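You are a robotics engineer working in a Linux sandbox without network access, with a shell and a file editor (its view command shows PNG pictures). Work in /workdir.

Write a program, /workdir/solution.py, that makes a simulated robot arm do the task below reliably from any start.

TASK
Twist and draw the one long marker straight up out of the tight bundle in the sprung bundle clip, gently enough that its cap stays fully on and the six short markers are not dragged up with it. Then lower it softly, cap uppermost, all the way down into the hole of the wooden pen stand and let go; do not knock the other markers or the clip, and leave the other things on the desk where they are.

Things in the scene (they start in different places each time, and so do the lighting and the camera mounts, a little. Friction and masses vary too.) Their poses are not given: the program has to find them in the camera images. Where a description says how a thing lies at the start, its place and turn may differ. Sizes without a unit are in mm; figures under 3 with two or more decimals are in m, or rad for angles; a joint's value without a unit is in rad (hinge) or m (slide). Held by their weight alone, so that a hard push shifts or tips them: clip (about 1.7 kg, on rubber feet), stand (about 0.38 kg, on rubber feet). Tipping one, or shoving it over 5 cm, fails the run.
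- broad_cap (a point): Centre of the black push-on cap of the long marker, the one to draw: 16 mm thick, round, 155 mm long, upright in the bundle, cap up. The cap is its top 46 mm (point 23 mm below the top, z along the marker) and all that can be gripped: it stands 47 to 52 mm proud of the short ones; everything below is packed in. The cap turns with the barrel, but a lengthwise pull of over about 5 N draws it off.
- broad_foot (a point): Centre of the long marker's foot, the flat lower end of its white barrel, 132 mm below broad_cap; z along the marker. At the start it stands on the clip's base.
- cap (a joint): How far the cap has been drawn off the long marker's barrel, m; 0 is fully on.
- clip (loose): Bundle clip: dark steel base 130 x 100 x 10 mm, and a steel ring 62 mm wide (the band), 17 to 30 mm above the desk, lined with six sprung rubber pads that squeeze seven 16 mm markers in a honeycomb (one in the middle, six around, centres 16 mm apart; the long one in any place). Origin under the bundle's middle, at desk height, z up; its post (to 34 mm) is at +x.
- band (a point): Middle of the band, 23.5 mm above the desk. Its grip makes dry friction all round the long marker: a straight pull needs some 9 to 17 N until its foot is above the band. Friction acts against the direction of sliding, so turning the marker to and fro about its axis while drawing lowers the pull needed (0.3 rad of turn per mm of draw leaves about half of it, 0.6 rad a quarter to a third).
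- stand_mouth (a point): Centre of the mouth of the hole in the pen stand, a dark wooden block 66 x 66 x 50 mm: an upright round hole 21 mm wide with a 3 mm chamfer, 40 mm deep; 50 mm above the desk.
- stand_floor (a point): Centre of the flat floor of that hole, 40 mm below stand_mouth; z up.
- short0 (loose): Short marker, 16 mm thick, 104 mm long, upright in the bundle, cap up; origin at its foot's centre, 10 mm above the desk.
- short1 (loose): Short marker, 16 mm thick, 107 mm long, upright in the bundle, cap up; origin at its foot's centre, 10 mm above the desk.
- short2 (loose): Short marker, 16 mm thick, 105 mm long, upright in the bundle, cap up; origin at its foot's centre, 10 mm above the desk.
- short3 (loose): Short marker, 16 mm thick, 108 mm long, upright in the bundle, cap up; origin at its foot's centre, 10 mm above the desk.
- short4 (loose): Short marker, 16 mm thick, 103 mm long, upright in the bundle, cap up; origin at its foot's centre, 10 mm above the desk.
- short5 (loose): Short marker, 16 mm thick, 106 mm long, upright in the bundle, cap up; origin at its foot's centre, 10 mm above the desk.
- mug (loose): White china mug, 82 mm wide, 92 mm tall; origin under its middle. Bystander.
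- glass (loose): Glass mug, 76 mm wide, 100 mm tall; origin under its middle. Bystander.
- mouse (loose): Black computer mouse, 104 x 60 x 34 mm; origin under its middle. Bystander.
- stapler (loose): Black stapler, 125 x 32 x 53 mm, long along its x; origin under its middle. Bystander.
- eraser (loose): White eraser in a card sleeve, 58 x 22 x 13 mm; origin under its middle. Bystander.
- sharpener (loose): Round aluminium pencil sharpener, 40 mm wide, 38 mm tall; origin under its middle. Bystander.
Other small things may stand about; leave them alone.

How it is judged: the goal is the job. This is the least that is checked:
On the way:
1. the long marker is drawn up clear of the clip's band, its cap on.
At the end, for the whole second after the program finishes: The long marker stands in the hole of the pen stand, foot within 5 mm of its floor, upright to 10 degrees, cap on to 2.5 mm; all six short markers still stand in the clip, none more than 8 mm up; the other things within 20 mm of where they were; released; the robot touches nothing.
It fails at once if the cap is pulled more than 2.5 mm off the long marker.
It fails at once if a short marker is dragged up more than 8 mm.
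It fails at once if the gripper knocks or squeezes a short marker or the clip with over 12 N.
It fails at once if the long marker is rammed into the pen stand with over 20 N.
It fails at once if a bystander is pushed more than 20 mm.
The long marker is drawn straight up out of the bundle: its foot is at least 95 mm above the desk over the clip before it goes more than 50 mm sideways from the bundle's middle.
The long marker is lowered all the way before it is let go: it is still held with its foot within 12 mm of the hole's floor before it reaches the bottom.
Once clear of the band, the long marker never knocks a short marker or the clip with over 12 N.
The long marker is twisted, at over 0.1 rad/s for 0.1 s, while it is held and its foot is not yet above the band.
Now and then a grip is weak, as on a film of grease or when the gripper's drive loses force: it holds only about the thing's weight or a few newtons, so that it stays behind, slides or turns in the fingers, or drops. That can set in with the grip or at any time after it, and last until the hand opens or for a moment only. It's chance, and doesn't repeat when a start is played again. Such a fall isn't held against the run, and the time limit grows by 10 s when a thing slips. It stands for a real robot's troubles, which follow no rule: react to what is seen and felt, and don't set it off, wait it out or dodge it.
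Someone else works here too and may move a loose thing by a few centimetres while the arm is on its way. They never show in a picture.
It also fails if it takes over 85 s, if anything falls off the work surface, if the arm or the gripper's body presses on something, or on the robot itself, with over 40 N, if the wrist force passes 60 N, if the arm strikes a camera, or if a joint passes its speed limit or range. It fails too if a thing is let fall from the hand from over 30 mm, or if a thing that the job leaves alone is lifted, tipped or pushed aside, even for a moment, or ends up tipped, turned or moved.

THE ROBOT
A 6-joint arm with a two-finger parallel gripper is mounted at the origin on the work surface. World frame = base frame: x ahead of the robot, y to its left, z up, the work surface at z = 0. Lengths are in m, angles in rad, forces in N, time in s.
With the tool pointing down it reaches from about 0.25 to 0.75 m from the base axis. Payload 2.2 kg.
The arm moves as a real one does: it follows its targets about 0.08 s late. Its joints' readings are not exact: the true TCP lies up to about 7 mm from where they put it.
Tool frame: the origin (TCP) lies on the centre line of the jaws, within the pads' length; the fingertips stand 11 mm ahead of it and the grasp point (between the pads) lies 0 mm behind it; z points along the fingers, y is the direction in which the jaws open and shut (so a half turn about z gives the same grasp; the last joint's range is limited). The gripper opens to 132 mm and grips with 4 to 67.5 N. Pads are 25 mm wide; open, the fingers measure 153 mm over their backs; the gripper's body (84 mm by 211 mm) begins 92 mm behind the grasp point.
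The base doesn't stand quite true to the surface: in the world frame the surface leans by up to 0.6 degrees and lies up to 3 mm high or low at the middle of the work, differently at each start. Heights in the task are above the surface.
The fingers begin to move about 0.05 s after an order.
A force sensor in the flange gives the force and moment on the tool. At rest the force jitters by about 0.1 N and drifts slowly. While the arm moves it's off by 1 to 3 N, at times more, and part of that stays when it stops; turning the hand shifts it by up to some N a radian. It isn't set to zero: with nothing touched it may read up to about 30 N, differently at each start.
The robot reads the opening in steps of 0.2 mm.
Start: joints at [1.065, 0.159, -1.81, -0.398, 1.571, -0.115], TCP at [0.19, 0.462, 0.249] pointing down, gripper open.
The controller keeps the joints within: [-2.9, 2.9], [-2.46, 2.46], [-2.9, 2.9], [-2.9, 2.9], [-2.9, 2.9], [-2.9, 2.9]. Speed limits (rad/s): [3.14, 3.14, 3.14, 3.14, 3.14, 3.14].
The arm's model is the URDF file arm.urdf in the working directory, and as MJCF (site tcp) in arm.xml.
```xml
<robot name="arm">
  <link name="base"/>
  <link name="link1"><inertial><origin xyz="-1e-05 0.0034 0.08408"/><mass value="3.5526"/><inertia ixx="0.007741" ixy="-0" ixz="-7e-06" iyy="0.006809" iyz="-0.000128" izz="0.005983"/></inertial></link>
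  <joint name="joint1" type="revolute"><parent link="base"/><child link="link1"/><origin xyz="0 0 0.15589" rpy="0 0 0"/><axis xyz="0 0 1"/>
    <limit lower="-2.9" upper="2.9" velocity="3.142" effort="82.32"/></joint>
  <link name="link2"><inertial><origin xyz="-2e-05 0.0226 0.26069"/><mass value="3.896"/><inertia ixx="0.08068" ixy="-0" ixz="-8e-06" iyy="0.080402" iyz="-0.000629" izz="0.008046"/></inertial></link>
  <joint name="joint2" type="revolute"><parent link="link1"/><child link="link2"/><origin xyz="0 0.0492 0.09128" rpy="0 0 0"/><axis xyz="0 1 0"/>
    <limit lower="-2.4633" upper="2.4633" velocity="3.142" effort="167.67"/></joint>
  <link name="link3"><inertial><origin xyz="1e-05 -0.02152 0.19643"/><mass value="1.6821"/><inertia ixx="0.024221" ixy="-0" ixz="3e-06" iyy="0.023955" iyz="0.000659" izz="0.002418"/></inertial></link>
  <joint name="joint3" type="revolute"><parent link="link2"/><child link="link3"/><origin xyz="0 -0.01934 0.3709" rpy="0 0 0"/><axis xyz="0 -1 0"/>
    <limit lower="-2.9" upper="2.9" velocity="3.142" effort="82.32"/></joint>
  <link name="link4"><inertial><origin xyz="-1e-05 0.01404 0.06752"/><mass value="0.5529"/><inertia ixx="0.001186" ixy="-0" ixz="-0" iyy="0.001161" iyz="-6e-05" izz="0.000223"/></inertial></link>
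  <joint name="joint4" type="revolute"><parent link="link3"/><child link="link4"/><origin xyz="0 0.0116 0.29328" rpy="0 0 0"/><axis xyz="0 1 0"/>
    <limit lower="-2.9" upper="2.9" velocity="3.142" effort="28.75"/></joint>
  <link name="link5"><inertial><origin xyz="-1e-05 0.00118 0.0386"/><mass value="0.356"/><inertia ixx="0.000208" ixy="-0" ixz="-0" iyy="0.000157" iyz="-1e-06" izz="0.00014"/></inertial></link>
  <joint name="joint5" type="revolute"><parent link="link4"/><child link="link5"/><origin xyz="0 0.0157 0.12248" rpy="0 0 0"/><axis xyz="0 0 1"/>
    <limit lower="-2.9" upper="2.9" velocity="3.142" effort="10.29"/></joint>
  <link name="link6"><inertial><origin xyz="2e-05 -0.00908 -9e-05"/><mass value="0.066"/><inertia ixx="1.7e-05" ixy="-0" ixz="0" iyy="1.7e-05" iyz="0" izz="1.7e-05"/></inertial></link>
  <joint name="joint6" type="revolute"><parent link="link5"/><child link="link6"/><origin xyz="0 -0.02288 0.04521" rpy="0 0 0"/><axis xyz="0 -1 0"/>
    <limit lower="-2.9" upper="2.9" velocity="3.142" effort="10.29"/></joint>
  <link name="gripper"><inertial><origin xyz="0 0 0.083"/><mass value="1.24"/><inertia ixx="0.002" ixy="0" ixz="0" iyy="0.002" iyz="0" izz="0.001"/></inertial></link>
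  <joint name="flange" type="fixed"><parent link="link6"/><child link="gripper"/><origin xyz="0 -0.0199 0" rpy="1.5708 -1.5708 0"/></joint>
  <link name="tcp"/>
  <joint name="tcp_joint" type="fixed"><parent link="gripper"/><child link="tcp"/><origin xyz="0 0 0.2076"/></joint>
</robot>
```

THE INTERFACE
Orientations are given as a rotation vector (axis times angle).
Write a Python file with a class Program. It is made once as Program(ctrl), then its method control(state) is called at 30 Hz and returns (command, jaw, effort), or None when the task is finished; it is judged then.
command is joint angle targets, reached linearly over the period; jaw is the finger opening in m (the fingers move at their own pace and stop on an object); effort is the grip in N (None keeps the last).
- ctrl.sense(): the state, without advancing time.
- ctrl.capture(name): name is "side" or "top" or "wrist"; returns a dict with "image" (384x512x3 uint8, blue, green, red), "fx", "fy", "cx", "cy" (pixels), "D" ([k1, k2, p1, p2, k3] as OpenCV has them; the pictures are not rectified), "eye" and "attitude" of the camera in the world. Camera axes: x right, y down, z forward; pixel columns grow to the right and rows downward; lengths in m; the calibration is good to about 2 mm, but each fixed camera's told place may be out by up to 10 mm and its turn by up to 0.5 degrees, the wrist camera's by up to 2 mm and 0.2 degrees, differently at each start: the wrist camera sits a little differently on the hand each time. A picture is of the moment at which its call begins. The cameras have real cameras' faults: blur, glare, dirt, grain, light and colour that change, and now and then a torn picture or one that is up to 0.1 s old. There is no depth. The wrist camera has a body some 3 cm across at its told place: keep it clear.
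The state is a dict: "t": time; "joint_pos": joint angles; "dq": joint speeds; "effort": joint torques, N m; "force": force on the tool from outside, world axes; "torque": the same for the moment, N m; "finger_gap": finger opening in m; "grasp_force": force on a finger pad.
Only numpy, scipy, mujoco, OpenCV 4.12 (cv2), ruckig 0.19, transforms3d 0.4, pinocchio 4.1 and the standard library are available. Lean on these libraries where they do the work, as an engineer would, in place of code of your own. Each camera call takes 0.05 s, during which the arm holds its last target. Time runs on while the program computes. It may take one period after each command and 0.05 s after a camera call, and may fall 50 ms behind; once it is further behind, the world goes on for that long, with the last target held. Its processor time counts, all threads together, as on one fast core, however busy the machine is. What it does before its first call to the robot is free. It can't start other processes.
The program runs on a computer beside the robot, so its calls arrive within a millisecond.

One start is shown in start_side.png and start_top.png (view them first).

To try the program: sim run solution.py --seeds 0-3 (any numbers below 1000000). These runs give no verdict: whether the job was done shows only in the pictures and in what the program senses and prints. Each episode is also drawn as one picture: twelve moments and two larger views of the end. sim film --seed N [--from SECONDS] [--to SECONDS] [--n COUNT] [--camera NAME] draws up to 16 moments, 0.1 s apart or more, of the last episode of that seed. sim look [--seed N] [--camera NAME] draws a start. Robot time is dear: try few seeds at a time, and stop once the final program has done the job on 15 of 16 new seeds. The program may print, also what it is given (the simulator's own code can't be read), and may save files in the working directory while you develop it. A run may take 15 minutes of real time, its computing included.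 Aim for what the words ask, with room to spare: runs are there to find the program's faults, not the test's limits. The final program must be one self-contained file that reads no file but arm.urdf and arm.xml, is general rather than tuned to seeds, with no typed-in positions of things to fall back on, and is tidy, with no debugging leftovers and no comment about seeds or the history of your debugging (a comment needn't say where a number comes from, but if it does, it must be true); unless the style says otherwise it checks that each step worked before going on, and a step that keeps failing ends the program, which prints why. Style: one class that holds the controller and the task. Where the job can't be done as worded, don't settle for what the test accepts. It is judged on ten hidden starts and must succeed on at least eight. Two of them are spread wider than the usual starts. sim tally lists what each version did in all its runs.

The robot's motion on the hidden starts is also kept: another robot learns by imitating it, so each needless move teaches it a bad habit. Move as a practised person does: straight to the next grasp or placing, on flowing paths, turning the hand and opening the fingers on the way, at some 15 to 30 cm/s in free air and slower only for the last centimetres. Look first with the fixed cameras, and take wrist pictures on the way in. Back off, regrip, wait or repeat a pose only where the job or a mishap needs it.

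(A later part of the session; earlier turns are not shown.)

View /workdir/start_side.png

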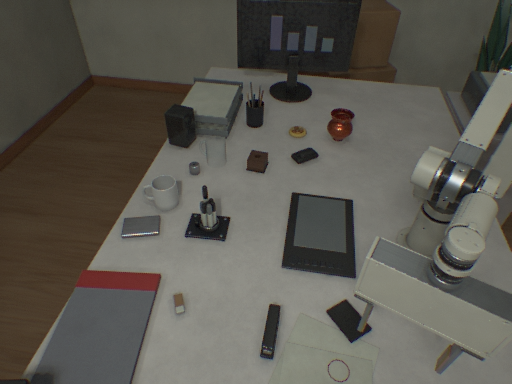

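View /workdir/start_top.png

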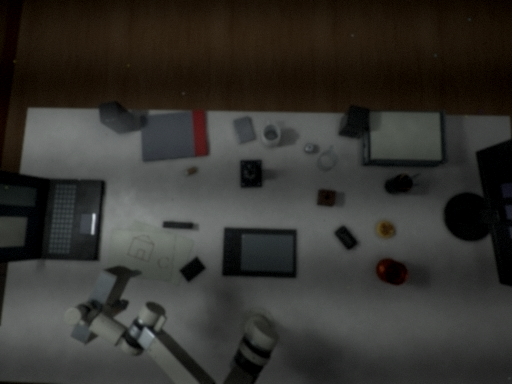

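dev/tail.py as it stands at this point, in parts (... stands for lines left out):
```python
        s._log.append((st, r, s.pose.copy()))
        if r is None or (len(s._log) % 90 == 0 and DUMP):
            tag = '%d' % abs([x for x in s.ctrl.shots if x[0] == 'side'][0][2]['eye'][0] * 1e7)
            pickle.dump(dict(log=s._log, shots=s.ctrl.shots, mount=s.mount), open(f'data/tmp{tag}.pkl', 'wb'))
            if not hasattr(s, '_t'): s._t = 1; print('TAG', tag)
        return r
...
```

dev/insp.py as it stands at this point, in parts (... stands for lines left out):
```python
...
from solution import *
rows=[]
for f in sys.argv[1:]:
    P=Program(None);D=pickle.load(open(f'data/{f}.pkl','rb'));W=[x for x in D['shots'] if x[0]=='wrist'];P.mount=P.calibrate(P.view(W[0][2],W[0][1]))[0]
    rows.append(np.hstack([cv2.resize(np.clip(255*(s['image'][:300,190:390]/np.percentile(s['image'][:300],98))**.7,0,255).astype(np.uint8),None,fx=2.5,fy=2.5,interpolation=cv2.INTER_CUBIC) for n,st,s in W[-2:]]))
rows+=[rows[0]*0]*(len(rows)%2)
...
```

```bash
cd /workdir; cp solution.py dev/v2.py; cat > solution.py <<'E'
"""Twist the long marker out of the bundle clip and stand it in the pen stand.

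The fixed cameras find the clip and the stand; the wrist camera refines both on the way in and
watches the marker in the fingers. A thing's pose is (x, y, z, yaw) and the hand's is
(x, y, z, yaw, pitch), where pitch 0 points straight down. Units are m, rad, N and s.
"""
from types import SimpleNamespace

import cv2
import mujoco
import numpy as np
import ruckig
from scipy.spatial.transform import Rotation

DT = 1 / 30
JOINT_RANGE = np.array([2.85, 2.4, 2.85, 2.85, 2.85, 2.85])
JOINT_SPEED = 2.2

# The long marker. Its origin is the centre of the cap, where it is gripped.
RADIUS, HALF_CAP, TO_FOOT = 0.008, 0.023, 0.132
# Heights above the desk.
PLATE_TOP, BAND_TOP, SHORT_TOP, MOUTH, FLOOR = 0.010, 0.030, 0.118, 0.050, 0.010
CARRY_HEIGHT = 0.145

OPEN, AJAR, GRIP = 0.066, 0.038, 30.0
STROKE = 1.3              # turn to either side while drawing
TWIST = (1400, 700)       # rad per m of draw: deep in the band, and as the foot leaves it
TOUCH = 2.8               # rise in force that means contact during a slow descent
HAND_ROW = 296            # the gripper's body fills the wrist picture below this row


class Program:
    def __init__(self, ctrl):
        cv2.setNumThreads(1)
        self.ctrl = ctrl
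        self.model = mujoco.MjModel.from_xml_path("arm.xml")
        self.data = mujoco.MjData(self.model)
        self.otg, self.plan, self.path = ruckig.Ruckig(5), ruckig.InputParameter(5), ruckig.Trajectory(5)
        self.plan.max_acceleration = [0.7, 0.7, 0.7, 6, 4]
        self.plan.max_jerk = [5, 5, 7, 60, 30]
        self.state = self.q = self.pose = None
        self.jaw = OPEN
        self.camera = None            # the wrist camera's told place and turn on the hand
        self.mount = np.zeros(3)      # correction to that place
        self.clip = self.stand = None
        self.held = None              # the gripped marker's pose in the frame of from_hand()
        self.build_shapes()
        self.script = self.task()

    def control(self, state):
        self.state = state
        try:
            return next(self.script, None)
        except RuntimeError as why:
            print(f"Stopped: {why}.")
            return None

    # ------------------------------------------------------------------ the task

    def task(self):
        self.q = np.array(self.state["joint_pos"])
        tcp, hand = self.fk(self.q)
        self.halt(np.r_[tcp, np.arctan2(hand[1, 0], hand[0, 0]), 0])
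        self.survey()
        cap = yield from self.reach_cap()
        slot, steps = cap[:2], self.draw_and_stow(cap)
        for _ in range(3):
            kept = yield from self.while_held(steps)
            if kept:
                yield from self.release()
            else:
                print("The marker fell from the fingers.")
                self.jaw, self.held = OPEN, None
                yield from self.move(self.clear_of_things(), 0.002)
                yield from self.wait(0.4)
            v = self.look("wrist")
            if self.stands_in_hole(v):
                print("The marker stands in the pen stand.")
                return
            cap = self.back_in_clip(v, slot)
            if cap is not None:
                steps = self.draw_again(cap)
            else:
                steps = self.pick_up_and_stow()
        raise RuntimeError("the marker keeps getting away")

    def while_held(self, steps):
        """Run the steps, breaking off if the marker leaves the fingers; say whether they ran to the end."""
        for command in steps:
            yield command
            if self.held is not None and not self.holding():
                return False
        return True

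    def survey(self):
        """Find the clip and the stand with the fixed cameras, and set the wrist camera true."""
        self.calibrate(self.look("wrist"))
        for leeway in (0, 0, 0.1, 0.2):
            top, side = self.look("top"), self.look("side")
            clip_seen, self.clip = self.search(top, side, self.clip_look, 0.115, np.pi, wooden=False)
            stand_seen, self.stand = self.search(top, side, self.stand_look, 0.07, np.pi / 2, wooden=True)
            if clip_seen > 0.77 - leeway and stand_seen > 0.93 - leeway:
                return
        raise RuntimeError("the fixed cameras do not show both the clip and the stand")

    def reach_cap(self):
        """Bring the open fingers around the long marker's cap, looking on the way; give the cap's centre."""
        cap = self.clip[:3] + [0, 0, PLATE_TOP + TO_FOOT]
        yaw = self.bearing(cap)
        votes, leans = np.zeros(len(self.slots)), np.zeros((len(self.slots), 4))
        marks, misses, rest, dipped, forces = [0.11, 0.05, 0.015], 0, 0, False, []
        while misses < 12:
            away = np.linalg.norm(cap[:2] - self.pose[:2])
            lined_up = not marks and away < 0.012 and np.diff(np.sort(votes))[-1] > 0.25
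            goal = np.r_[cap + [0, 0, 0 if lined_up else 0.058 if away < 0.08 else 0.108], yaw, 0]
            if not lined_up and self.pose[2] < cap[2] + 0.04:
                goal[:2] = self.pose[:2]
            yield self.toward(goal, climb=0.1 if lined_up else 0.15)
            if self.pushed(forces) > 7 and lined_up:
                print("The fingers met something above the bundle; looking again.")
                self.halt(np.r_[self.tcp(), self.pose[3:]])
                votes[:], misses = 0, misses + 3
                continue
            rest = rest + 1 if np.abs(goal - self.pose).max() < 3e-4 else 0
            if marks and away < marks[0]:
                marks.pop(0)
            elif lined_up and not dipped and self.pose[2] < cap[2] + 0.038:
                dipped = True
            elif rest < 3:
                continue
            v = self.look("wrist")
            clip, seen = self.see_clip(v, 0.045 if misses < 2 else 0.08)
            if seen > 0.6:
                self.clip = clip
                scores, caps = self.rate_slots(v)
                votes += scores
                slot = votes.argmax()
                upright = self.place(self.slots, clip)[slot] + [0, 0, TO_FOOT]
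                found, sure = self.fit(v, v.gray, [(self.cap, 1)], np.r_[caps[slot], 0], (0.003, 0.003, 0, 0), (2, 2))
                leans[slot] += sure ** 2 * (0.2 if marks else 1) * np.r_[found[:3] - upright, 1]
                cap = upright + leans[slot, :3] / (leans[slot, 3] + 0.05)
                if lined_up and rest >= 3 and np.linalg.norm(cap - goal[:3]) < 0.0015:
                    return cap
            misses += seen <= 0.6 or rest >= 3
        raise RuntimeError("the long marker cannot be made out in the bundle")

    def draw_and_stow(self, cap):
        yaw = self.pose[3]
        yield from self.draw(cap[2])
        yield from self.lift(yaw)
        yield from self.stow(self.bearing(self.stand))

    def grip(self, held, direction):
        """Close on the marker, expected at the given pose in the hand, and see how far off it is in one direction."""
        self.jaw = 0
        for _ in range(45):
            yield self.command()
            if self.state["grasp_force"] > 0.5 * GRIP or self.state["finger_gap"] < RADIUS:
                break
        self.held = np.array(held)
        self.see_cap_in_hand(self.look("wrist"), direction, np.arange(-0.006, 0.006, 0.0002))

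    def draw(self, cap_height):
        """Grip the cap and turn it to and fro while drawing it slowly, until the foot has left the band."""
        unloaded, middle, side = self.state["force"][2], self.pose[3], 1
        for _ in range(5):
            yield from self.grip([self.tcp()[2] - cap_height, 0, 0, 0], (0, 1))
            gripped, pace = self.held[0], SimpleNamespace(due=self.tcp()[2], pull=0.0, unloaded=unloaded)
            for _ in range(24):
                yield from self.stroke(middle + side * STROKE, pace)
                self.see_slide(self.look("wrist"))
                side, height = -side, self.foot()[2] - self.clip[2]
                if height > BAND_TOP + 0.001:
                    return
                # A marker that is nearly out has little to hold it up, so it is not let go so readily.
                if self.held[0] - gripped > (0.003 if height < BAND_TOP - 0.003 else 0.007):
                    break
            else:
                raise RuntimeError("the marker does not come out of the band")
            print("The marker slips in the fingers; gripping it again.")
            cap_height = self.foot()[2] + TO_FOOT
            self.jaw, self.held = AJAR, None
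            yield from self.wait(0.2)
            yield from self.move(np.r_[self.pose[:2], cap_height, self.pose[3:]])
            yield from self.wait(0.1)
        raise RuntimeError("the marker keeps slipping in the fingers")

    def stroke(self, yaw, pace):
        """Turn the hand to the given yaw, rising only in step with the turn.

        The joints stick and then catch up, which would jerk the cap, so the rise is paced by the
        measured height, and it is eased further if the pull grows."""
        otg, plan, path = ruckig.Ruckig(1), ruckig.InputParameter(1), ruckig.Trajectory(1)
        plan.max_velocity, plan.max_acceleration, plan.max_jerk = [2.7], [22], [300]
        plan.current_position, plan.target_position = [self.pose[3]], [yaw]
        otg.calculate(plan, path)
        for t in np.arange(DT, path.duration + DT / 2, DT):
            angle, z = path.at_time(t)[0][0], self.tcp()[2]
            pace.pull += 0.15 * (pace.unloaded - self.state["force"][2] - pace.pull)
            twist = np.interp(self.foot()[2] - self.clip[2], (0.02, BAND_TOP), TWIST)
            rise = abs(angle - self.pose[3]) / twist * np.interp(pace.pull, (4, 6.5), (1, 0.4))
            pace.due = np.clip(pace.due + rise, z - 0.0005, z + 0.001)
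            self.halt(self.pose + [0, 0, rise * max(pace.due - z, 0) / 0.0005, angle - self.pose[3], 0])
            yield self.command()

    def lift(self, yaw):
        """Raise the freed marker straight up until its foot is above the short ones."""
        goal = np.r_[self.pose[:3], yaw, 0]
        for height, watch in ((0.10, True), (SHORT_TOP + 0.012, False)):
            goal[2] += self.clip[2] + CARRY_HEIGHT - self.foot(goal)[2]
            while self.foot(self.pose)[2] < self.clip[2] + height:
                yield self.toward(goal)
            if watch:
                self.see_slide(self.look("wrist"))

    def stow(self, yaw):
        for _ in range(4):
            yield from self.carry(yaw)
            if (yield from self.lower(yaw)):
                return
            print("The marker did not reach the floor of the hole; lining it up again.")
            rise = self.stand[2] + MOUTH + 0.012 - self.foot(self.pose)[2]
            yield from self.move(self.pose + [0, 0, rise, 0, 0], 0.002)
        raise RuntimeError("the marker does not go into the hole")

    def carry(self, yaw):
        """Bring the marker's foot to just above the hole, looking on the way."""
        marks, misses, rest, dipped = [0.10, 0.03], 0, 0, False
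        while misses < 12:
            foot = self.foot(self.pose)
            away = np.linalg.norm(self.stand[:2] - foot[:2])
            near = away < (0.09 if dipped else 0.05)
            height = self.stand[2] + MOUTH + 0.009 if near else self.clip[2] + CARRY_HEIGHT
            goal = self.hand_for(np.r_[self.stand[:2], height], yaw)
            yield self.toward(goal)
            rest = rest + 1 if self.distance(goal) < 0.002 else 0
            if marks and away < marks[0]:
                marks.pop(0)
            elif not marks and not dipped and self.distance(goal) < 0.025:
                dipped = True
            elif rest < 2:
                continue
            v = self.look("wrist")
            self.see_slide(v)
            stand, seen = self.see_stand(v, 0.05 if misses < 2 else 0.08)
            if seen > 0.7:
                self.stand = stand
                foot_seen = dipped and self.see_foot(v)
                off = np.linalg.norm(stand[:2] - self.foot(self.pose)[:2])
                if rest >= 2 and off < 0.002 and (foot_seen or misses >= 3):
                    return
            misses += seen <= 0.7 or rest >= 2
        raise RuntimeError("the marker cannot be lined up with the stand's hole")

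    def lower(self, yaw):
        """Lower the marker until it touches; say whether it then stands on the floor of the hole."""
        goal = self.hand_for(self.stand[:3] + [0, 0, FLOOR - 0.007], yaw)
        yield from self.feel_down(goal, (0.0105, 0.019, 0.037, 0.042), (0.009, 0.04, 0.04, 0.02))
        v = self.look("wrist")
        self.see_slide(v)
        stand, seen = self.see_stand(v, 0.05)
        if seen > 0.7 and np.linalg.norm(stand[:2] - self.stand[:2]) > 0.008:
            self.stand = stand
        foot = self.foot() - self.stand[:3]
        return foot[2] < FLOOR + 0.007 and np.linalg.norm(foot[:2]) < 0.008

    def release(self):
        self.jaw, self.held = OPEN, None
        for _ in range(30):
            yield self.command()
            if self.state["finger_gap"] > AJAR:
                break
        else:
            raise RuntimeError("the fingers do not open")
        yield from self.move(np.r_[self.pose[:2], self.stand[2] + FLOOR + TO_FOOT + 0.06, self.pose[3:]])

    # ------------------------------------------------------------------ after a fall

    def clear_of_things(self):
        """Where the hand comes to rest, high enough to pass over the clip."""
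        ahead = self.pose[:2] + 0.2 * np.array(self.plan.current_velocity[:2])
        return np.r_[ahead, max(self.pose[2], self.clip[2] + 0.23), self.pose[3:]]

    def draw_again(self, cap):
        yield from self.move(np.r_[cap + [0, 0, 0.05], self.bearing(cap), 0], 0.004)
        yield from self.move(np.r_[cap, self.bearing(cap), 0], climb=0.08)
        yield from self.wait(0.1)
        yield from self.draw_and_stow(cap)

    def pick_up_and_stow(self):
        """Take the lying marker with the hand slanting along it, so that the wrist can then stand it upright."""
        lying = yield from self.find_lying()
        grasp = self.grasp_for(lying)
        yield from self.move(np.r_[grasp[:2], 0.2, grasp[3:]], 0.02)
        self.jaw = AJAR
        yield from self.move(grasp + [0, 0, 0.05, 0, 0], climb=0.12)
        closer, seen = self.refine_lying(self.look("wrist"), lying, 0.016)
        lying = closer if seen > 2 else lying
        grasp = self.grasp_for(lying)
        yield from self.feel_down(grasp - [0, 0, 0.008, 0, 0], (0.014, 0.025), (0.012, 0.05))
        yield from self.move(self.pose + [0, 0, 0.002, 0, 0])
        lying[2] = self.tcp()[2] - self.fingertip_drop(grasp[4]) - 0.001 + RADIUS
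        along, across = ((lying[:3] - self.tcp()) @ self.attitude(*grasp[3:]))[[2, 0]]
        tilt = np.pi / 2 + grasp[4]
        yield from self.grip([along, across, 0, tilt], (np.cos(tilt), np.sin(tilt)))
        yield from self.move(np.r_[self.pose[:2], 0.26, self.pose[3:]], 0.06)
        turn = np.sign(self.pose[3] - self.bearing(self.pose) + 1e-6)
        yield from self.stow(self.bearing(self.stand) + 1.9 * turn)

    def find_lying(self):
        """Look over the desk around the hand until the marker is seen lying still; give its pose."""
        reach, bearing = np.linalg.norm(self.pose[:2]), self.bearing(self.pose)
        for out, round_ in ((0, 0), (0.15, 0), (0.1, 0.45), (-0.1, 0.45), (-0.15, 0), (-0.1, -0.45), (0.1, -0.45)):
            r, a = np.clip(reach + out, 0.35, 0.72), bearing + round_
            yield from self.move(np.array([r * np.cos(a), r * np.sin(a), 0.31, a, 0]))
            before = None
            for _ in range(8):
                yield from self.wait(0.2)
                lying, seen = self.see_lying(self.look("wrist"))
                if seen < 2.6:
                    break
                if before is not None and np.linalg.norm(lying[:2] - before[:2]) < 0.004:
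                    return lying
                before = lying
        raise RuntimeError("the fallen marker cannot be found")

    def grasp_for(self, lying):
        """A hand pose within reach that takes a lying marker where its cap and barrel meet."""
        collar = self.place(np.array([[HALF_CAP, 0, 0]]), lying)[0]
        turn = (lying[3] - self.bearing(collar) + np.pi) % (2 * np.pi) - np.pi
        for pitch in (-0.7, -0.55, -0.4):
            for most in (np.pi, 2.7, 2.55):
                yaw = self.bearing(collar) + np.clip(turn, -most, most)
                grasp = np.r_[collar + [0, 0, self.fingertip_drop(pitch) - RADIUS], yaw, pitch]
                if self.reachable(np.r_[grasp[:2], 0.2, grasp[3:]], grasp - [0, 0, 0.01, 0, 0]):
                    return grasp
        raise RuntimeError("the fallen marker lies out of reach")

    @staticmethod
    def fingertip_drop(pitch):
        return 0.011 * np.cos(pitch) + 0.0125 * abs(np.sin(pitch))

    # ------------------------------------------------------------------ the arm

    def fk(self, q):
        self.data.qpos[:] = q
        mujoco.mj_kinematics(self.model, self.data)
        return self.data.site_xpos[0].copy(), self.data.site_xmat[0].reshape(3, 3).copy()

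    def ik(self, pose, q):
        want, q, jac = self.attitude(*pose[3:]), q.copy(), np.zeros((6, 6))
        for _ in range(30):
            tcp, hand = self.fk(q)
            error = np.r_[pose[:3] - tcp, Rotation.from_matrix(want @ hand.T).as_rotvec()]
            if np.abs(error).max() < 1e-6 and (np.abs(q) < JOINT_RANGE).all():
                return q
            mujoco.mj_comPos(self.model, self.data)
            mujoco.mj_jacSite(self.model, self.data, jac[:3], jac[3:], 0)
            q += np.clip(np.linalg.solve(jac.T @ jac + 1e-6 * np.eye(6), jac.T @ error), -0.4, 0.4)
        raise RuntimeError("the place is out of the arm's reach")

    def reachable(self, *poses):
        """Whether the hand can go through the poses in turn with the elbow still bent."""
        q = self.q
        try:
            for start, end in zip((self.pose, *poses), poses):
                for pose in np.linspace(start, end, 12)[1:]:
                    q = self.ik(pose, q)
                if q[2] > -0.3:
                    return False
        except RuntimeError:
            return False
        return True

    @staticmethod
    def attitude(yaw, pitch):
        return Rotation.from_euler("ZYX", [yaw, pitch, np.pi]).as_matrix()

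    @staticmethod
    def bearing(point):
        return np.arctan2(point[1], point[0])

    def tcp(self):
        return self.fk(self.state["joint_pos"])[0]

    def holding(self):
        return abs(self.state["finger_gap"] - 2 * RADIUS) < 0.005

    def foot(self, pose=None):
        """Where the held marker's foot is, by the joint readings or for a given hand pose."""
        tcp, hand = self.fk(self.state["joint_pos"]) if pose is None else (pose[:3], self.attitude(*pose[3:]))
        return tcp + hand[:, [2, 0, 1]] @ self.place(np.array([[TO_FOOT, 0, 0]]), self.held)[0]

    def hand_for(self, foot, yaw):
        """The hand pose that holds the marker upright with its foot at the given place."""
        pose = np.array([0, 0, 0, yaw, self.held[3]])
        pose[:3] = foot - self.foot(pose)
        return pose

    def pushed(self, forces):
        """Add the present upward force to a record; give its rise over the recent level."""
        forces.append(self.state["force"][2])
        return forces[-1] - np.median(forces[-20:])

    def command(self):
        self.q = self.ik(self.pose, self.q)
        return self.q.copy(), self.jaw, GRIP

    def halt(self, pose):
        """Make the given pose the hand's target, at rest."""
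        self.pose = self.plan.current_position = pose
        self.plan.current_velocity = self.plan.current_acceleration = np.zeros(5)

    def distance(self, goal):
        return np.abs((goal - self.pose) * [1, 1, 1, 0.1, 0.1]).max()

    def toward(self, goal, climb=0.2, speed=0.28):
        """One period of a smooth move to a goal that may change under way; the height keeps its own pace."""
        way = np.abs(goal[:2] - self.pose[:2]) + 1e-6
        self.plan.max_velocity = [*(speed * np.maximum(way / np.linalg.norm(way), 0.3)), climb, 1.8, 1.0]
        self.plan.target_position = goal.round(7)
        together, alone = ruckig.Synchronization.Time, ruckig.Synchronization.No
        try:
            self.plan.per_dof_synchronization = [together, together, alone, together, together]
            self.otg.calculate(self.plan, self.path)
        except ruckig.RuckigError:      # ruckig cannot always synchronise a vanishingly small move
            self.plan.per_dof_synchronization = [alone] * 5
            self.otg.calculate(self.plan, self.path)
        haste = np.abs(self.ik(np.array(self.path.at_time(DT)[0]), self.q) - self.q).max() / (JOINT_SPEED * DT)
        now = np.round(self.path.at_time(DT / max(haste, 1)), 7)
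        self.plan.current_position, self.plan.current_velocity, self.plan.current_acceleration = now
        self.pose = now[0]
        return self.command()

    def move(self, goal, within=1e-4, climb=0.2):
        while self.distance(goal) > within:
            yield self.toward(goal, climb)

    def wait(self, seconds):
        goal = self.pose.copy()
        for _ in range(round(seconds / DT)):
            yield self.toward(goal)

    def feel_down(self, goal, heights, speeds):
        """Descend, at speeds set by the height above the goal, until something is touched."""
        forces = []
        while self.pose[2] > goal[2] + 1e-4 and self.pushed(forces) < TOUCH:
            yield self.toward(goal, np.interp(self.pose[2] - goal[2], heights, speeds))
        self.halt(np.r_[self.pose[:2], self.tcp()[2], self.pose[3:]])
        yield self.command()

    # ------------------------------------------------------------------ shapes

    def build_shapes(self):
        """Convex bodies as point sets; a look is a list of bodies with their shades, drawn in order."""
        self.plate = self.box((-0.0645, 0.0645), (-0.0495, 0.0495), (0.002, 0.009))
        self.screws = [self.lathe((0.004, 0.011)) + [x, y, 0] for x in (-0.05, 0.05) for y in (-0.037, 0.037)]
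        self.bundle = self.lathe((0.036, 0.017), (0.031, SHORT_TOP), (0.029, PLATE_TOP + TO_FOOT + HALF_CAP))
        # The bundle is 5 mm off the plate's centre, and the plate does not tell which way: two honeycombs.
        honeycomb = np.vstack([np.zeros(3), self.lathe((2 * RADIUS, 0), n=6)])
        self.slots = np.vstack([honeycomb + [x, 0, PLATE_TOP] for x in (-0.005, 0.005)])
        self.cap = self.lathe((0.0078, -HALF_CAP), (0.0078, 0.013), (0.0072, 0.019), (0.006, HALF_CAP), n=24)
        barrel = self.lathe((RADIUS, -HALF_CAP), (0.0075, 0.002 - TO_FOOT), n=24)
        self.held_cap, self.held_barrel = (body[:, [2, 0, 1]] * [-1, 1, 1] for body in (self.cap, barrel))
        self.short_parts = self.lathe((RADIUS, 0.02), (RADIUS, 0.07)), self.lathe((0.0075, 0.07), (0.0075, 0.104))
        self.long_parts = self.lathe((RADIUS, 0.02), (RADIUS, TO_FOOT - HALF_CAP)), self.cap + [0, 0, TO_FOOT]
        block = self.box((-0.033, 0.033), (-0.033, 0.033), (0.003, MOUTH))
        sole = self.box((-0.036, 0.036), (-0.036, 0.036), (0, 0.003))
        self.block = np.vstack([block, sole])
        self.stand_look = [(sole, 0.1), (block, 0.25), (self.lathe((0.011, MOUTH)), 0)]
        self.clip_look = [(self.plate, 0), (self.lathe((0.022, 0.03), (0.022, 0.08)), 0.8),
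                          (self.lathe((0.022, 0.085), (0.022, 0.115)), 0.1)]

    @staticmethod
    def box(xs, ys, zs):
        return np.array([[x, y, z] for x in xs for y in ys for z in zs])

    @staticmethod
    def lathe(*profile, n=12):
        a = np.linspace(0, 2 * np.pi, n, endpoint=False)
        return np.vstack([np.c_[r * np.cos(a), r * np.sin(a), np.full(n, z)] for r, z in profile])

    @staticmethod
    def place(points, pose):
        """The points of a body at one pose, or at each of many."""
        x, y, z, yaw = (pose[..., i, None] for i in range(4))
        c, s = np.cos(yaw), np.sin(yaw)
        px, py, pz = points.T
        return np.stack([x + c * px - s * py, y + s * px + c * py, z + pz], -1)

    @staticmethod
    def grid(*steps):
        return np.stack(np.meshgrid(*steps, indexing="ij"), -1).reshape(-1, len(steps))

    # ------------------------------------------------------------------ finding things

    def search(self, top, side, look, width, period, wooden):
        """Find a dark thing anywhere within reach with the two fixed cameras; give a merit and its pose."""
        def merit(found):
            return found.score + (min(found.red, 0.2) if wooden else 0)

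        spots = [p for p in self.dark_spots(top, width, 0.02) if 0.2 < np.hypot(*p) < 0.82][:24]
        yaws = np.arange(0, period, np.pi / 8)
        best = 0, None
        for rough in sorted((self.match(top, look, np.r_[p, 0, 0], 0.015, yaws) for p in spots), key=merit)[-4:]:
            above = self.match(top, look, rough.pose, 0.008, (-0.2, -0.1, 0, 0.1, 0.2))
            aside = self.match(side, look, above.pose, 0.035, (-0.12, 0, 0.12))
            if merit(above) + merit(aside) > 2 * best[0]:
                best = (merit(above) + merit(aside)) / 2, (above.pose + aside.pose) / 2
        return best

    def calibrate(self, v):
        """Correct the wrist camera's place on the hand by where it sees the tan finger pads."""
        local = self.from_hand(v)
        local.free = np.ones_like(v.free)
        local.free[HAND_ROW:] = 0
        faces = v.gap / 2 + np.array([0, 0.0045])
        pads = [(self.box((0.0082, -0.0464), (-0.011, 0.0088), side * faces), 1) for side in (-1, 1)]
        blue = v.colour[..., 0] / v.colour[..., 2]
        shift, seen = self.fit(local, blue, pads, np.zeros(4), (0.0005, 0.002, 0.002, 0), (7, 5, 3, 2), strong=0.08)
        if seen > 0.4:
            self.mount = -shift[[1, 2, 0]]

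    def see_clip(self, v, reach):
        """The pose of the clip's plate, first by its screws, which no shadow mimics, then by its outline too."""
        pose = self.match(v, self.clip_look, self.clip, reach, (-0.1, 0, 0.1)).pose
        v = self.hiding(v, self.pixels(v, self.place(self.bundle, pose)))
        screws = [(screw, -1) for screw in self.screws]
        pose, _ = self.fit(v, v.gray, screws, pose, (0.004, 0.004, 0.004, 0.06), (6, 4, 2))
        return self.fit(v, v.gray, [(self.plate, 1)] + screws, pose, (0.02, 0.02, 0.01, 0.2), (1.5, 1.5))

    def rate_slots(self, v):
        """Evidence for the long marker in each slot, and where its cap would then be.

        The evidence is the likeness of a drawing of the whole bundle, plus the sharpness of the cap's outline."""
        feet = self.place(self.slots, self.clip)
        shorts, longs = ([[self.pixels(v, part + foot) for part in parts] for foot in feet]
                         for parts in (self.short_parts, self.long_parts))
        extent = np.vstack([part for marker in longs for part in marker])
        low = np.floor(extent.min(0)).astype(int) - 8
        size = tuple(np.ceil(extent.max(0)).astype(int) + 9 - low)
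        shade, free = (cv2.warpAffine(a, np.c_[np.eye(2), -low], size) for a in (np.log(v.gray), v.free))
        mask = np.zeros_like(free)
        self.paint(mask, extent - low, 1)
        mask = (mask & free) > 0
        scores, caps = np.zeros(len(feet)), feet + [0, 0, TO_FOOT]
        if mask.sum() < 500:
            return scores, caps
        ground = np.ones_like(shade)
        self.paint(ground, self.pixels(v, self.place(self.plate, self.clip)) - low, 0)
        far_first = np.argsort(-np.linalg.norm(feet - v.eye, axis=1))
        gx, gy = cv2.Sobel(shade, -1, 1, 0, scale=1 / 8), cv2.Sobel(shade, -1, 0, 1, scale=1 / 8)
        rough = np.minimum(cv2.magnitude(gx, gy) / 0.1, 1)
        shifts = self.grid(np.arange(-4, 5), np.arange(-4, 5))
        for i, cap in enumerate(caps):
            drawing = ground.copy()
            for j in far_first[far_first // 7 == i // 7]:
                barrel, lid = longs[j] if j == i else shorts[j]
                self.paint(drawing, barrel - low, 1)
                self.paint(drawing, lid - low, 0 if j == i else 0.15)
            likeness = np.corrcoef(cv2.blur(drawing, (3, 3))[mask], shade[mask])[0, 1]
            points, normals = self.outline(v, self.cap, np.r_[cap, 0])
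            at = shifts[:, None] + self.pixels(v, points + cap) - low
            rise = self.sample(gx, at) * normals[:, 0] + self.sample(gy, at) * normals[:, 1]
            sharp = np.minimum(np.maximum(rise, -0.3 * rise) / 0.1, 1).mean(1)
            sharp -= 0.5 * self.sample(rough, at - 4 * normals).mean(1) + 0.003 * (shifts ** 2).sum(1)
            scores[i] = 2 * np.nan_to_num(likeness) + sharp.max()
            caps[i] = self.on_level(v, self.pixels(v, cap) + shifts[sharp.argmax()], cap[2])
        return scores, caps

    def see_stand(self, v, reach):
        if self.held is not None:
            v = self.hiding(v, self.pixels(self.from_hand(v), self.place(self.held_barrel * [1.03, 1.6, 1.6], self.held)))
        pose = self.match(v, self.stand_look, self.stand, reach, (-0.15, 0, 0.15)).pose
        shade = v.colour[..., 0] ** 2 / v.colour[..., 2]      # brown is darker in this than a shadow is
        fits = [self.fit(v, shade, [(self.block, 1)], start, (0.02, 0.02, 0.003, 0.2), (6, 3, 2, 2))
                for start in (pose, np.r_[pose[:3], self.stand[3]], self.stand)]
        return max(fits, key=lambda found: found[1])

    def see_cap_in_hand(self, v, direction, steps):
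        """Update the held marker's place, along one direction, from the two ends of its cap."""
        tries = self.held + np.outer(steps, [*direction, 0, 0])
        pose, seen = self.scan(self.from_hand(v), self.held_cap, 1, tries, lambda down: np.abs(down) > 0.6)
        if seen > 0.3:
            self.held = pose

    def see_slide(self, v):
        self.see_cap_in_hand(v, (np.cos(self.held[3]), np.sin(self.held[3])), np.arange(-0.01, 0.03, 0.0005))

    def see_foot(self, v):
        """Update how the marker leans in the fingers, from its white foot against the stand."""
        tries = self.held + np.outer(np.arange(-0.15, 0.15, 0.002), [0, 0, 0, 1])
        pose, seen = self.scan(self.from_hand(v), self.held_barrel, -1, tries, lambda down: down < -0.55)
        if seen > 0.3:
            self.held = pose
        return seen > 0.3

    def stands_in_hole(self, v):
        if np.linalg.norm(v.tcp[:2] - self.stand[:2]) > 0.06:
            return False
        lean = np.arange(-0.021, 0.022, 0.001)
        tries = np.r_[self.stand[:3] + [0, 0, FLOOR + TO_FOOT], 0] + self.grid(lean, lean, [0], [0])
        return self.scan(v, self.cap, 1, tries)[1] > 0.4

    def back_in_clip(self, v, slot):
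        """The centre of the cap if the marker has dropped back into its slot, else None."""
        if np.linalg.norm(v.tcp[:2] - slot) > 0.06:
            return None
        tries = np.r_[slot, self.clip[2] + TO_FOOT, 0] + self.grid([0], [0], np.arange(PLATE_TOP, BAND_TOP + 0.004, 0.001), [0])
        pose, seen = self.scan(v, self.cap, 1, tries)
        return pose[:3] if seen > 0.15 else None

    def see_lying(self, v):
        """The best pose for the marker lying on the desk, with x from its cap to its foot, and its rating."""
        z = (self.clip[2] + self.stand[2]) / 2 + RADIUS
        tries = self.grid([-0.008, 0, 0.008], [-0.008, 0, 0.008], [0], np.arange(0, 2 * np.pi, np.pi / 36))
        rough = []
        for spot in self.dark_spots(v, 0.024, z)[:50]:
            poses = np.r_[spot, z, 0] + tries
            ratings = self.rate_lying(v, poses)
            rough.append((poses[ratings.argmax()], ratings.max()))
        rough.sort(key=lambda found: -found[1])
        return max((self.refine_lying(v, pose, 0.01) for pose, _ in rough[:5]), key=lambda found: found[1], default=(None, 0))

    def refine_lying(self, v, pose, reach):
        for span, turn in ((reach, 0.12), (0.003, 0.03)):
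            steps = np.linspace(-1, 1, 9)
            poses = pose + self.grid(span * steps, span * steps, [0], turn * steps)
            ratings = self.rate_lying(v, poses)
            pose = poses[ratings > ratings.max() - 0.05].mean(0)
        return pose, ratings.max()

    def rate_lying(self, v, poses):
        """How much the picture shows, at each pose, a dark cap that ends at an even pale barrel with two sides."""
        along = np.r_[-0.028, np.linspace(-0.017, 0.019, 4), np.linspace(0.027, 0.117, 8)]
        across = np.array([-12, -9, -5, 0, 5, 9, 12]) / 1000
        at = self.pixels(v, self.place(self.grid(along, across, [0]), poses))
        shade = np.log(self.sample(v.brightest, at) + 1).reshape(len(poses), len(along), len(across))
        shown = self.sample(v.free, at).reshape(shade.shape).min(2)
        beyond, cap, barrel = shade[:, 0], shade[:, 1:5], shade[:, 5:]
        step = np.clip((barrel[:, 0, 2:5].mean(1) - cap[:, :, 2:5].mean(2).max(1)) / 0.6, 0, 1)
        cap_end = np.clip((beyond[:, 3] - cap[:, 0, 3]) / 0.6, 0, 1)
        cap_sides = np.clip((cap[:, :, [0, 6]] - cap[:, :, [2, 4]]) / 0.6, 0, 1).mean(1).min(1)
        sides = np.minimum(*(np.clip(np.ptp(half, axis=2) / 0.15, 0, 1).mean(1) for half in (barrel[:, :, :4], barrel[:, :, 3:])))
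        uneven = np.clip(np.abs(np.diff(barrel[:, :, 2:5], axis=1)) / 0.2, 0, 1).mean((1, 2))
        skew = np.clip(np.abs(cap[:, :, 1] - cap[:, :, 5]), 0, 1).mean(1)
        return step * (1 + 0.5 * cap_end + cap_sides + 2 * sides - 3 * uneven - 0.3 * skew) * (shown.mean(1) > 0.6)

    # ------------------------------------------------------------------ picture tools

    def look(self, name):
        state = self.ctrl.sense() if name == "wrist" else None
        return self.view(self.ctrl.capture(name), state)

    def view(self, shot, state):
        """A picture with its camera; free marks the pixels that the hand does not cover."""
        v = SimpleNamespace(eye=np.array(shot["eye"], float), rot=Rotation.from_rotvec(shot["attitude"]).as_matrix(),
                            f=np.array([shot["fx"], shot["fy"]]), c=np.array([shot["cx"], shot["cy"]]))
        image = shot["image"]
        if np.abs(shot["D"]).max() > 1e-4:
            lens = np.array([[v.f[0], 0, v.c[0]], [0, v.f[1], v.c[1]], [0, 0, 1]])
            image = cv2.undistort(image, lens, np.asarray(shot["D"], float))
        v.colour = cv2.GaussianBlur(image.astype(np.float32), (0, 0), 0.7) + 6
        v.gray = cv2.cvtColor(v.colour, cv2.COLOR_BGR2GRAY)
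        v.free = np.ones(v.gray.shape, np.uint8)
        if state is None:
            return v
        if self.camera is None:
            tcp, hand = self.fk(state["joint_pos"])
            self.camera = hand.T @ (v.eye - tcp), hand.T @ v.rot
        # The hand's pose is taken from the camera's, which also holds for a picture that is late.
        v.hand = v.rot @ self.camera[1].T
        v.tcp, v.gap = v.eye - v.hand @ self.camera[0], state["finger_gap"]
        v.eye += v.hand @ self.mount
        v.brightest = np.maximum(v.colour[..., 0], v.colour[..., 2])
        v.free[HAND_ROW:] = 0
        for side in (-1, 1):
            finger = self.box((-0.015, 0.015), side * (v.gap / 2 + np.array([-0.002, 0.016])), (0.012, -0.09))
            self.paint(v.free, self.pixels(v, finger @ v.hand.T + v.tcp), 0)
        return v

    @staticmethod
    def from_hand(v):
        """The same view in a frame on the hand: x along the fingers, y across the pads, z from pad to pad."""
        axes = v.hand[:, [2, 0, 1]]
        return SimpleNamespace(**{**vars(v), "eye": (v.eye - v.tcp) @ axes, "rot": axes.T @ v.rot})

    def hiding(self, v, corners):
        """The same view with a further part of it marked as covered."""
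        v = SimpleNamespace(**{**vars(v), "free": v.free.copy()})
        self.paint(v.free, corners, 0)
        return v

    @staticmethod
    def pixels(v, points):
        p = (points - v.eye) @ v.rot
        return p[..., :2] / p[..., 2:] * v.f + v.c

    @staticmethod
    def on_level(v, pixel, z):
        ray = v.rot @ np.r_[(pixel - v.c) / v.f, 1]
        return v.eye + ray * (z - v.eye[2]) / ray[2]

    @staticmethod
    def paint(image, corners, value):
        cv2.fillConvexPoly(image, cv2.convexHull(np.round(corners * 16).astype(np.int32)), value, cv2.LINE_8, 4)

    @staticmethod
    def sample(image, at):
        at = at.astype(np.float32)
        return cv2.remap(image, at[..., 0], at[..., 1], cv2.INTER_LINEAR)

    def dark_spots(self, v, width, z):
        """Places (x, y) at the given height of dark patches of about the given width, the plainest first."""
        size, shade = v.f[0] / v.eye[2] * width, np.log(v.gray)
        blob = cv2.GaussianBlur(shade, (0, 0), 0.6 * size) - cv2.GaussianBlur(shade, (0, 0), 0.3 * size)
        peaks = blob == cv2.dilate(blob, np.ones((int(0.6 * size) | 1,) * 2))
        rows, cols = np.nonzero(peaks & (blob > 0.03) & (v.free > 0))
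        return [self.on_level(v, np.array([cols[i], rows[i]]), z)[:2] for i in np.argsort(-blob[rows, cols])]

    def match(self, v, look, pose, reach, yaws):
        """Slide drawings of a thing, on a pale desk, over the free pixels around its expected pose.

        Gives the best correlation, its pose, and how much redder the thing is than its surroundings."""
        def correlate(image, kernel):
            return cv2.matchTemplate(image, kernel, cv2.TM_CCORR)

        middle = pose[:3] + [0, 0, 0.02]
        scale = v.f[0] / np.linalg.norm(v.eye - middle)
        shrink = min(1.0, 380 / scale)
        rim, slide = int(0.014 * scale * shrink) + 1, int(reach * scale * shrink) + 1
        drawings = [[self.pixels(v, self.place(body, pose + [0, 0, 0, yaw])) * shrink for body, _ in look] for yaw in yaws]
        extent = np.vstack([np.vstack(drawing) for drawing in drawings])
        low = np.floor(extent.min(0)).astype(int) - rim
        size = np.ceil(extent.max(0)).astype(int) + rim + 1 - low
        if size.max() > 200:
            return SimpleNamespace(score=0, pose=pose, red=0)
        warp, window = np.c_[shrink * np.eye(2), slide - low], tuple(size + 2 * slide)
        patch = cv2.warpAffine(v.colour, warp, window, borderMode=cv2.BORDER_REPLICATE)
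        free = cv2.warpAffine(v.free, warp, window).astype(np.float32)
        gray = cv2.cvtColor(patch, cv2.COLOR_BGR2GRAY)
        gray = (gray - gray.mean()) * free
        disc = cv2.getStructuringElement(cv2.MORPH_ELLIPSE, (2 * rim + 1, 2 * rim + 1))
        results = []
        for yaw, drawing in zip(yaws, drawings):
            template = np.ones(size[::-1], np.float32)
            for corners, (_, shade) in zip(drawing, look):
                self.paint(template, corners - low, shade)
            body = (template < 1).astype(np.float32)
            mask = cv2.dilate(body, disc)
            template = cv2.GaussianBlur(template, (0, 0), 0.8) * mask
            count, t1, t2 = (w.sum() if free.all() else correlate(free, w) for w in (mask, template, template ** 2))
            count = np.maximum(count, 1)
            g1, g2, both = correlate(gray, mask), correlate(gray ** 2, mask), correlate(gray, template)
            spread = np.maximum(g2 - g1 ** 2 / count, 4 * count) * np.maximum(t2 - t1 ** 2 / count, 0.04 * mask.sum())
            _, score, _, at = cv2.minMaxLoc(((both - g1 * t1 / count) / np.sqrt(spread)).astype(np.float32))
            results.append((score, yaw, at, body > 0, mask > body))
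        score, yaw, at, body, around = max(results, key=lambda result: result[0])
        patch = patch[at[1]:at[1] + size[1], at[0]:at[0] + size[0]]
        red = patch[..., 2] / patch[..., 1]
        found = self.on_level(v, self.pixels(v, middle) + (np.array(at) - slide) / shrink, middle[2])
        return SimpleNamespace(score=score, pose=np.r_[found[:2], pose[2], pose[3] + yaw],
                               red=np.log(np.median(red[body]) / np.median(red[around])))

    def outline(self, v, body, pose, spacing=2.5):
        """Points on a convex body's outline, in its own frame, with their outward normals in the picture."""
        at = self.pixels(v, self.place(body, pose))
        hull = cv2.convexHull(at.astype(np.float32), returnPoints=False)[:, 0]
        hull = np.r_[hull, hull[0]]
        sides = np.diff(at[hull], axis=0)
        lengths = np.linalg.norm(sides, axis=1)
        run = np.r_[0, np.cumsum(lengths)]
        stops = np.arange(spacing / 2, min(run[-1], 3000), spacing)
        k = np.searchsorted(run, stops) - 1
        part = ((stops - run[k]) / lengths[k])[:, None]
        points = body[hull[k]] * (1 - part) + body[hull[k + 1]] * part
        return points, np.c_[sides[k, 1], -sides[k, 0]] / lengths[k, None]

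    def edges(self, image, at, normals, reach):
        """Offset and relative strength of the steepest rise along each normal."""
        t = np.arange(-reach - 1, reach + 1.01, 0.5)
        profile = self.sample(image, at[:, None] + t[None, :, None] * normals[:, None])
        rise = (profile[:, 2:] - profile[:, :-2]) / (profile.mean(1, keepdims=True) + 1e-6)
        k = rise[:, 1:-1].argmax(1) + 1
        a, b, c = (rise[np.arange(len(k)), k + j] for j in (-1, 0, 1))
        peak = np.clip(0.5 * (a - c) / np.minimum(a - 2 * b + c, -1e-9), -0.5, 0.5)
        return t[k + 1] + 0.5 * peak, b * ((b >= a) & (b >= c) & (b > 0))

    def fit(self, v, image, bodies, start, slack, reaches, strong=0.15):
        """Adjust a pose until the outlines of the bodies (sign 1 if dark, -1 if pale) lie on edges.

        slack is how far each value may be expected to move. Gives the pose, and the share of the
        visible outline that found its edge."""
        pose, prior = start.copy(), np.diag(np.maximum(slack, 1e-6) ** -2.0)
        for reach in reaches:
            outlines = [(*self.outline(v, body, pose), sign) for body, sign in bodies]
            points, normals = np.vstack([p for p, _, _ in outlines]), np.vstack([n * s for _, n, s in outlines])
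            at = self.pixels(v, self.place(points, pose))
            shown = self.sample(v.free, at[None])[0] > 0 if len(at) else np.zeros(0, bool)
            if shown.sum() < max(12, 0.3 * len(shown)):
                return pose, 0
            points, normals, at = points[shown], normals[shown], at[shown]
            offset, strength = self.edges(image, at, normals, reach)
            jac = ((self.pixels(v, self.place(points, pose + 1e-4 * np.eye(4))) - at) * normals).sum(2).T / 1e-4
            change = np.zeros(4)
            for width in reach * np.array([1, 0.5, 0.3, 0.25, 0.25]):
                weight = np.minimum(strength / strong, 1) / (1 + ((offset - jac @ change) / width) ** 2)
                change = np.linalg.solve(jac.T @ (jac * weight[:, None]) + prior,
                                         jac.T @ (weight * offset) + prior @ (start - pose))
            pose += change
        return pose, np.mean((np.abs(offset - jac @ change) < 1) & (strength > 0.3 * strong))

    def scan(self, v, body, sign, tries, facing=None):
        """Of many poses, the one at which a body's outline shows best, and how well.

        facing picks outline points by how far their normals point down the picture."""
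        points, normals = self.outline(v, body, tries[len(tries) // 2], 1.5)
        if facing is not None:
            points, normals = points[facing(normals[:, 1])], normals[facing(normals[:, 1])]
        at = self.pixels(v, self.place(points, tries))
        outer, inner = (self.sample(v.gray, at + d * normals) for d in (1.2, -1.2))
        contrast = np.tanh(4 * sign * (outer - inner) / (outer + inner + 1e-6))
        score = (contrast * (at[..., 1] < HAND_ROW)).mean(1)
        return tries[score.argmax()], score.max()
E
cat > dev/tail.py <<'E'


import pickle, time
np.set_printoptions(precision=4, suppress=True, linewidth=170)
_P = Program
class _Ctrl:
    def __init__(s, c): s.c = c; s.shots = []
    def sense(s): return s.c.sense()
    def capture(s, n):
        st = s.c.sense(); r = s.c.capture(n); s.shots.append((n, st, r)); return r
class Program(_P):
    def __init__(s, ctrl):
        super().__init__(_Ctrl(ctrl)); s._log = []; s._n = []
    def say(s, *a): print('%.2f' % s.state['t'], *a)
    def see_clip(s, *a): r = super().see_clip(*a); s.say('clip', r[0], '%.2f' % r[1]); return r
    def rate_slots(s, v): r = super().rate_slots(v); s.say('  slot', r[0].argmax(), '%.2f' % np.diff(np.sort(r[0]))[-1]); return r
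    def see_stand(s, *a): r = super().see_stand(*a); s.say('stand', r[0], '%.2f' % r[1]); return r
    def search(s, *a, **k): r = super().search(*a, **k); s.say('search', r[1], '%.2f' % r[0], s.mount); return r
    def scan(s, v, b, sg, tr, f=None):
        r = super().scan(v, b, sg, tr, f); s.say('  slide' if len(tr) == 80 else 'scan %d' % len(tr), r[0], '%.2f' % r[1]); return r
    def see_lying(s, v): r = super().see_lying(v); s.say('lying', *r); return r
    def grasp_for(s, l): r = super().grasp_for(l); s.say('grasp', l, r); return r
    def feel_down(s, *a):
        yield from super().feel_down(*a)
        s.say('DOWN', s.tcp() if s.held is None else s.foot() - s.stand[:3], 'above goal %.4f' % (s.pose[2] - a[0][2]))
    def control(s, st):
        try:
            r = super().control(st)
        except Exception:
            import traceback; print(traceback.format_exc()); r = None
        s._log.append((st, r, s.pose.copy()))
        if r is None:
            tag = '%d' % abs([x for x in s.ctrl.shots if x[0] == 'side'][0][2]['eye'][0] * 1e7)
            pickle.dump(dict(log=s._log, shots=s.ctrl.shots, mount=s.mount, clip=s.clip, stand=s.stand), open(f'data/tmp{tag}.pkl', 'wb'))
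            print('TAG', tag)
        return r
E
cat > dev/off5.py <<'E'
import sys,pickle,time,glob;sys.path.insert(0,'.')
from solution import *
np.set_printoptions(precision=3,suppress=True,linewidth=190)
def load(f):
    P=Program(None);D=pickle.load(open(f'data/{f}.pkl','rb'));sh=D['shots'];g=lambda n:[x for x in sh if x[0]==n];W=g('wrist')
    P.calibrate(P.view(W[0][2],W[0][1]));top,side=P.view(g('top')[0][2],None),P.view(g('side')[0][2],None)
    P.stand=P.search(top,side,P.stand_look,.07,np.pi/2,True)[1];P.clip=P.search(top,side,P.clip_look,.115,np.pi,False)[1]
    return P,W
if __name__=='__main__':
  for f in ('dropB005','dropB006','dropA002','dropA003','run004','run000','run001','run002','run003','run005','run009'):
    P,W=load(f);print(f,P.mount)
    for n,st,s in W[1:6]: P.clip=P.see_clip(P.view(s,st),.045)[0]
    slot=P.view(W[5][2],W[5][1]).tcp[:2]
    for n,st,s in ([W[-3]] if f=='run009' else W[-3:] if 'drop' in f else W[-1:]):
        v=P.view(s,st);t=time.time();r=P.see_lying(v);t=time.time()-t
        sc=P.scan;P.scan=lambda *a:(lambda r:(print('    scan',r),r)[1])(sc(*a))
        if np.linalg.norm(v.tcp[:2]-P.stand[:2])<.06: P.stand=P.see_stand(v,.05)[0]
        print('  lying',r,'%.2f'%t,P.stands_in_hole(v),P.back_in_clip(v,slot),P.clip);P.scan=sc
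  for f in sorted(glob.glob('data/ex*')):
    D=pickle.load(open(f,'rb'));P=Program(None);P.clip=P.stand=np.zeros(4)
    print(f,np.array([P.see_lying(P.view(s,st))[1] for n,st,s in D['log']]))
E
python dev/off5.py
```

```text
dropB005 [-0.001 -0.002 -0.001]
    scan (array([0.674, 0.128, 0.144, 0.   ]), np.float32(0.42544323))
  lying (array([0.741, 0.262, 0.009, 4.243]), np.float32(3.9926877)) 0.30 True None [ 0.615 -0.07   0.003  2.88 ]
    scan (array([0.674, 0.128, 0.144, 0.   ]), np.float32(0.43326232))
  lying (array([0.741, 0.261, 0.01 , 4.243]), np.float32(4.0216618)) 0.31 True None [ 0.615 -0.07   0.003  2.88 ]
    scan (array([0.674, 0.129, 0.144, 0.   ]), np.float32(0.4299184))
  lying (array([0.741, 0.262, 0.01 , 4.245]), np.float32(4.000549)) 0.30 True None [ 0.615 -0.07   0.003  2.88 ]
dropB006 [-0.    -0.002  0.001]
  lying (array([0.734, 0.196, 0.011, 4.691]), np.float32(4.0432134)) 0.25 False None [ 0.571 -0.1    0.005  2.929]
  lying (array([ 0.57 , -0.07 ,  0.011,  4.307]), np.float32(1.9042292)) 0.25 False None [ 0.571 -0.1    0.005  2.929]
  lying (array([ 0.58 , -0.072,  0.011,  4.456]), np.float32(1.8167176)) 0.25 False None [ 0.571 -0.1    0.005  2.929]
dropA002 [ 0.001 -0.001 -0.   ]
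    scan (array([0.554, 0.145, 0.168, 0.   ]), np.float32(-0.012140893))
  lying (array([0.405, 0.141, 0.009, 0.816]), np.float32(1.7438643)) 0.20 False None [0.56  0.143 0.003 2.646]
    scan (array([0.554, 0.145, 0.168, 0.   ]), np.float32(-0.013330023))
  lying (array([0.404, 0.142, 0.009, 0.801]), np.float32(1.7417672)) 0.20 False None [0.56  0.143 0.003 2.646]
    scan (array([0.554, 0.145, 0.168, 0.   ]), np.float32(-0.01434688))
  lying (array([0.404, 0.142, 0.009, 0.797]), np.float32(1.7353703)) 0.20 False None [0.56  0.143 0.003 2.646]
dropA003 [-0.001 -0.001  0.001]
    scan (array([ 0.602, -0.115,  0.155,  0.   ]), np.float32(0.14088388))
  lying (array([ 0.648, -0.14 ,  0.01 ,  4.66 ]), np.float32(2.6108167)) 0.25 False None [ 0.625 -0.112  0.003  0.096]
    scan (array([ 0.602, -0.115,  0.155,  0.   ]), np.float32(0.12986213))
  lying (array([ 0.648, -0.139,  0.01 ,  4.655]), np.float32(2.4922166)) 0.24 False None [ 0.625 -0.112  0.003  0.096]
    scan (array([ 0.602, -0.115,  0.155,  0.   ]), np.float32(0.12483276))
  lying (array([ 0.648, -0.14 ,  0.01 ,  4.656]), np.float32(2.5309765)) 0.24 False None [ 0.625 -0.112  0.003  0.096]
run004 [-0.001 -0.001  0.001]
    scan (array([ 0.515, -0.184,  0.143,  0.   ]), np.float32(0.44266304))
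  lying (array([ 0.483, -0.18 ,  0.01 ,  2.741]), np.float32(3.0221603)) 0.21 True None [0.499 0.234 0.004 2.637]
run000 [ 0.001 -0.002  0.   ]
    scan (array([ 0.558, -0.105,  0.145,  0.   ]), np.float32(0.5437452))
  lying (array([ 0.516, -0.108,  0.012,  3.436]), np.float32(1.8191106)) 0.14 True None [0.555 0.249 0.008 2.56 ]
run001 [ 0.001 -0.    -0.   ]
    scan (array([0.655, 0.287, 0.143, 0.   ]), np.float32(0.32461557))
  lying (array([0.509, 0.419, 0.01 , 1.1  ]), np.float32(2.0370944)) 0.18 False None [ 0.554 -0.293  0.003  0.536]
run002 [ 0.001 -0.001 -0.   ]
    scan (array([ 0.634, -0.144,  0.143,  0.   ]), np.float32(0.44679648))
  lying (array([ 0.59 , -0.145,  0.01 ,  3.317]), np.float32(1.9864756)) 0.19 True None [0.56  0.143 0.003 2.646]
run003 [-0.001 -0.001  0.001]
    scan (array([0.578, 0.271, 0.143, 0.   ]), np.float32(0.5159224))
  lying (array([0.542, 0.245, 0.01 , 3.707]), np.float32(2.085915)) 0.15 True None [ 0.625 -0.112  0.003  0.096]
run005 [-0.001 -0.002 -0.001]
    scan (array([0.654, 0.112, 0.144, 0.   ]), np.float32(0.39236715))
  lying (array([ 0.652, -0.095,  0.009, -0.064]), np.float32(1.9948344)) 0.24 False None [ 0.615 -0.07   0.003  2.88 ]
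run009 [-0.    -0.002  0.   ]
    scan (array([0.602, 0.196, 0.143, 0.   ]), np.float32(0.2850517))
  lying (array([0.477, 0.425, 0.009, 0.351]), np.float32(1.8098751)) 0.18 False None [ 0.6   -0.062  0.002  0.33 ]
data/ex000.pkl [2.111 2.462 2.144 2.046 2.278 1.698 1.913 1.901]
data/ex001.pkl [1.648 1.948 1.92  1.658 1.66  1.927 1.979 2.075]
data/ex002.pkl [1.684 2.658 2.271 1.88  2.041 2.522 2.024 1.681]
data/ex003.pkl [1.722 2.379 2.691 2.542 2.557 2.131 2.108 2.121]
data/ex004.pkl [1.721 3.046 2.504 2.771 2.924 1.787 1.631 1.714]
data/ex005.pkl [1.648 3.16  3.16  2.951 3.003 2.827 2.181 2.366]
```

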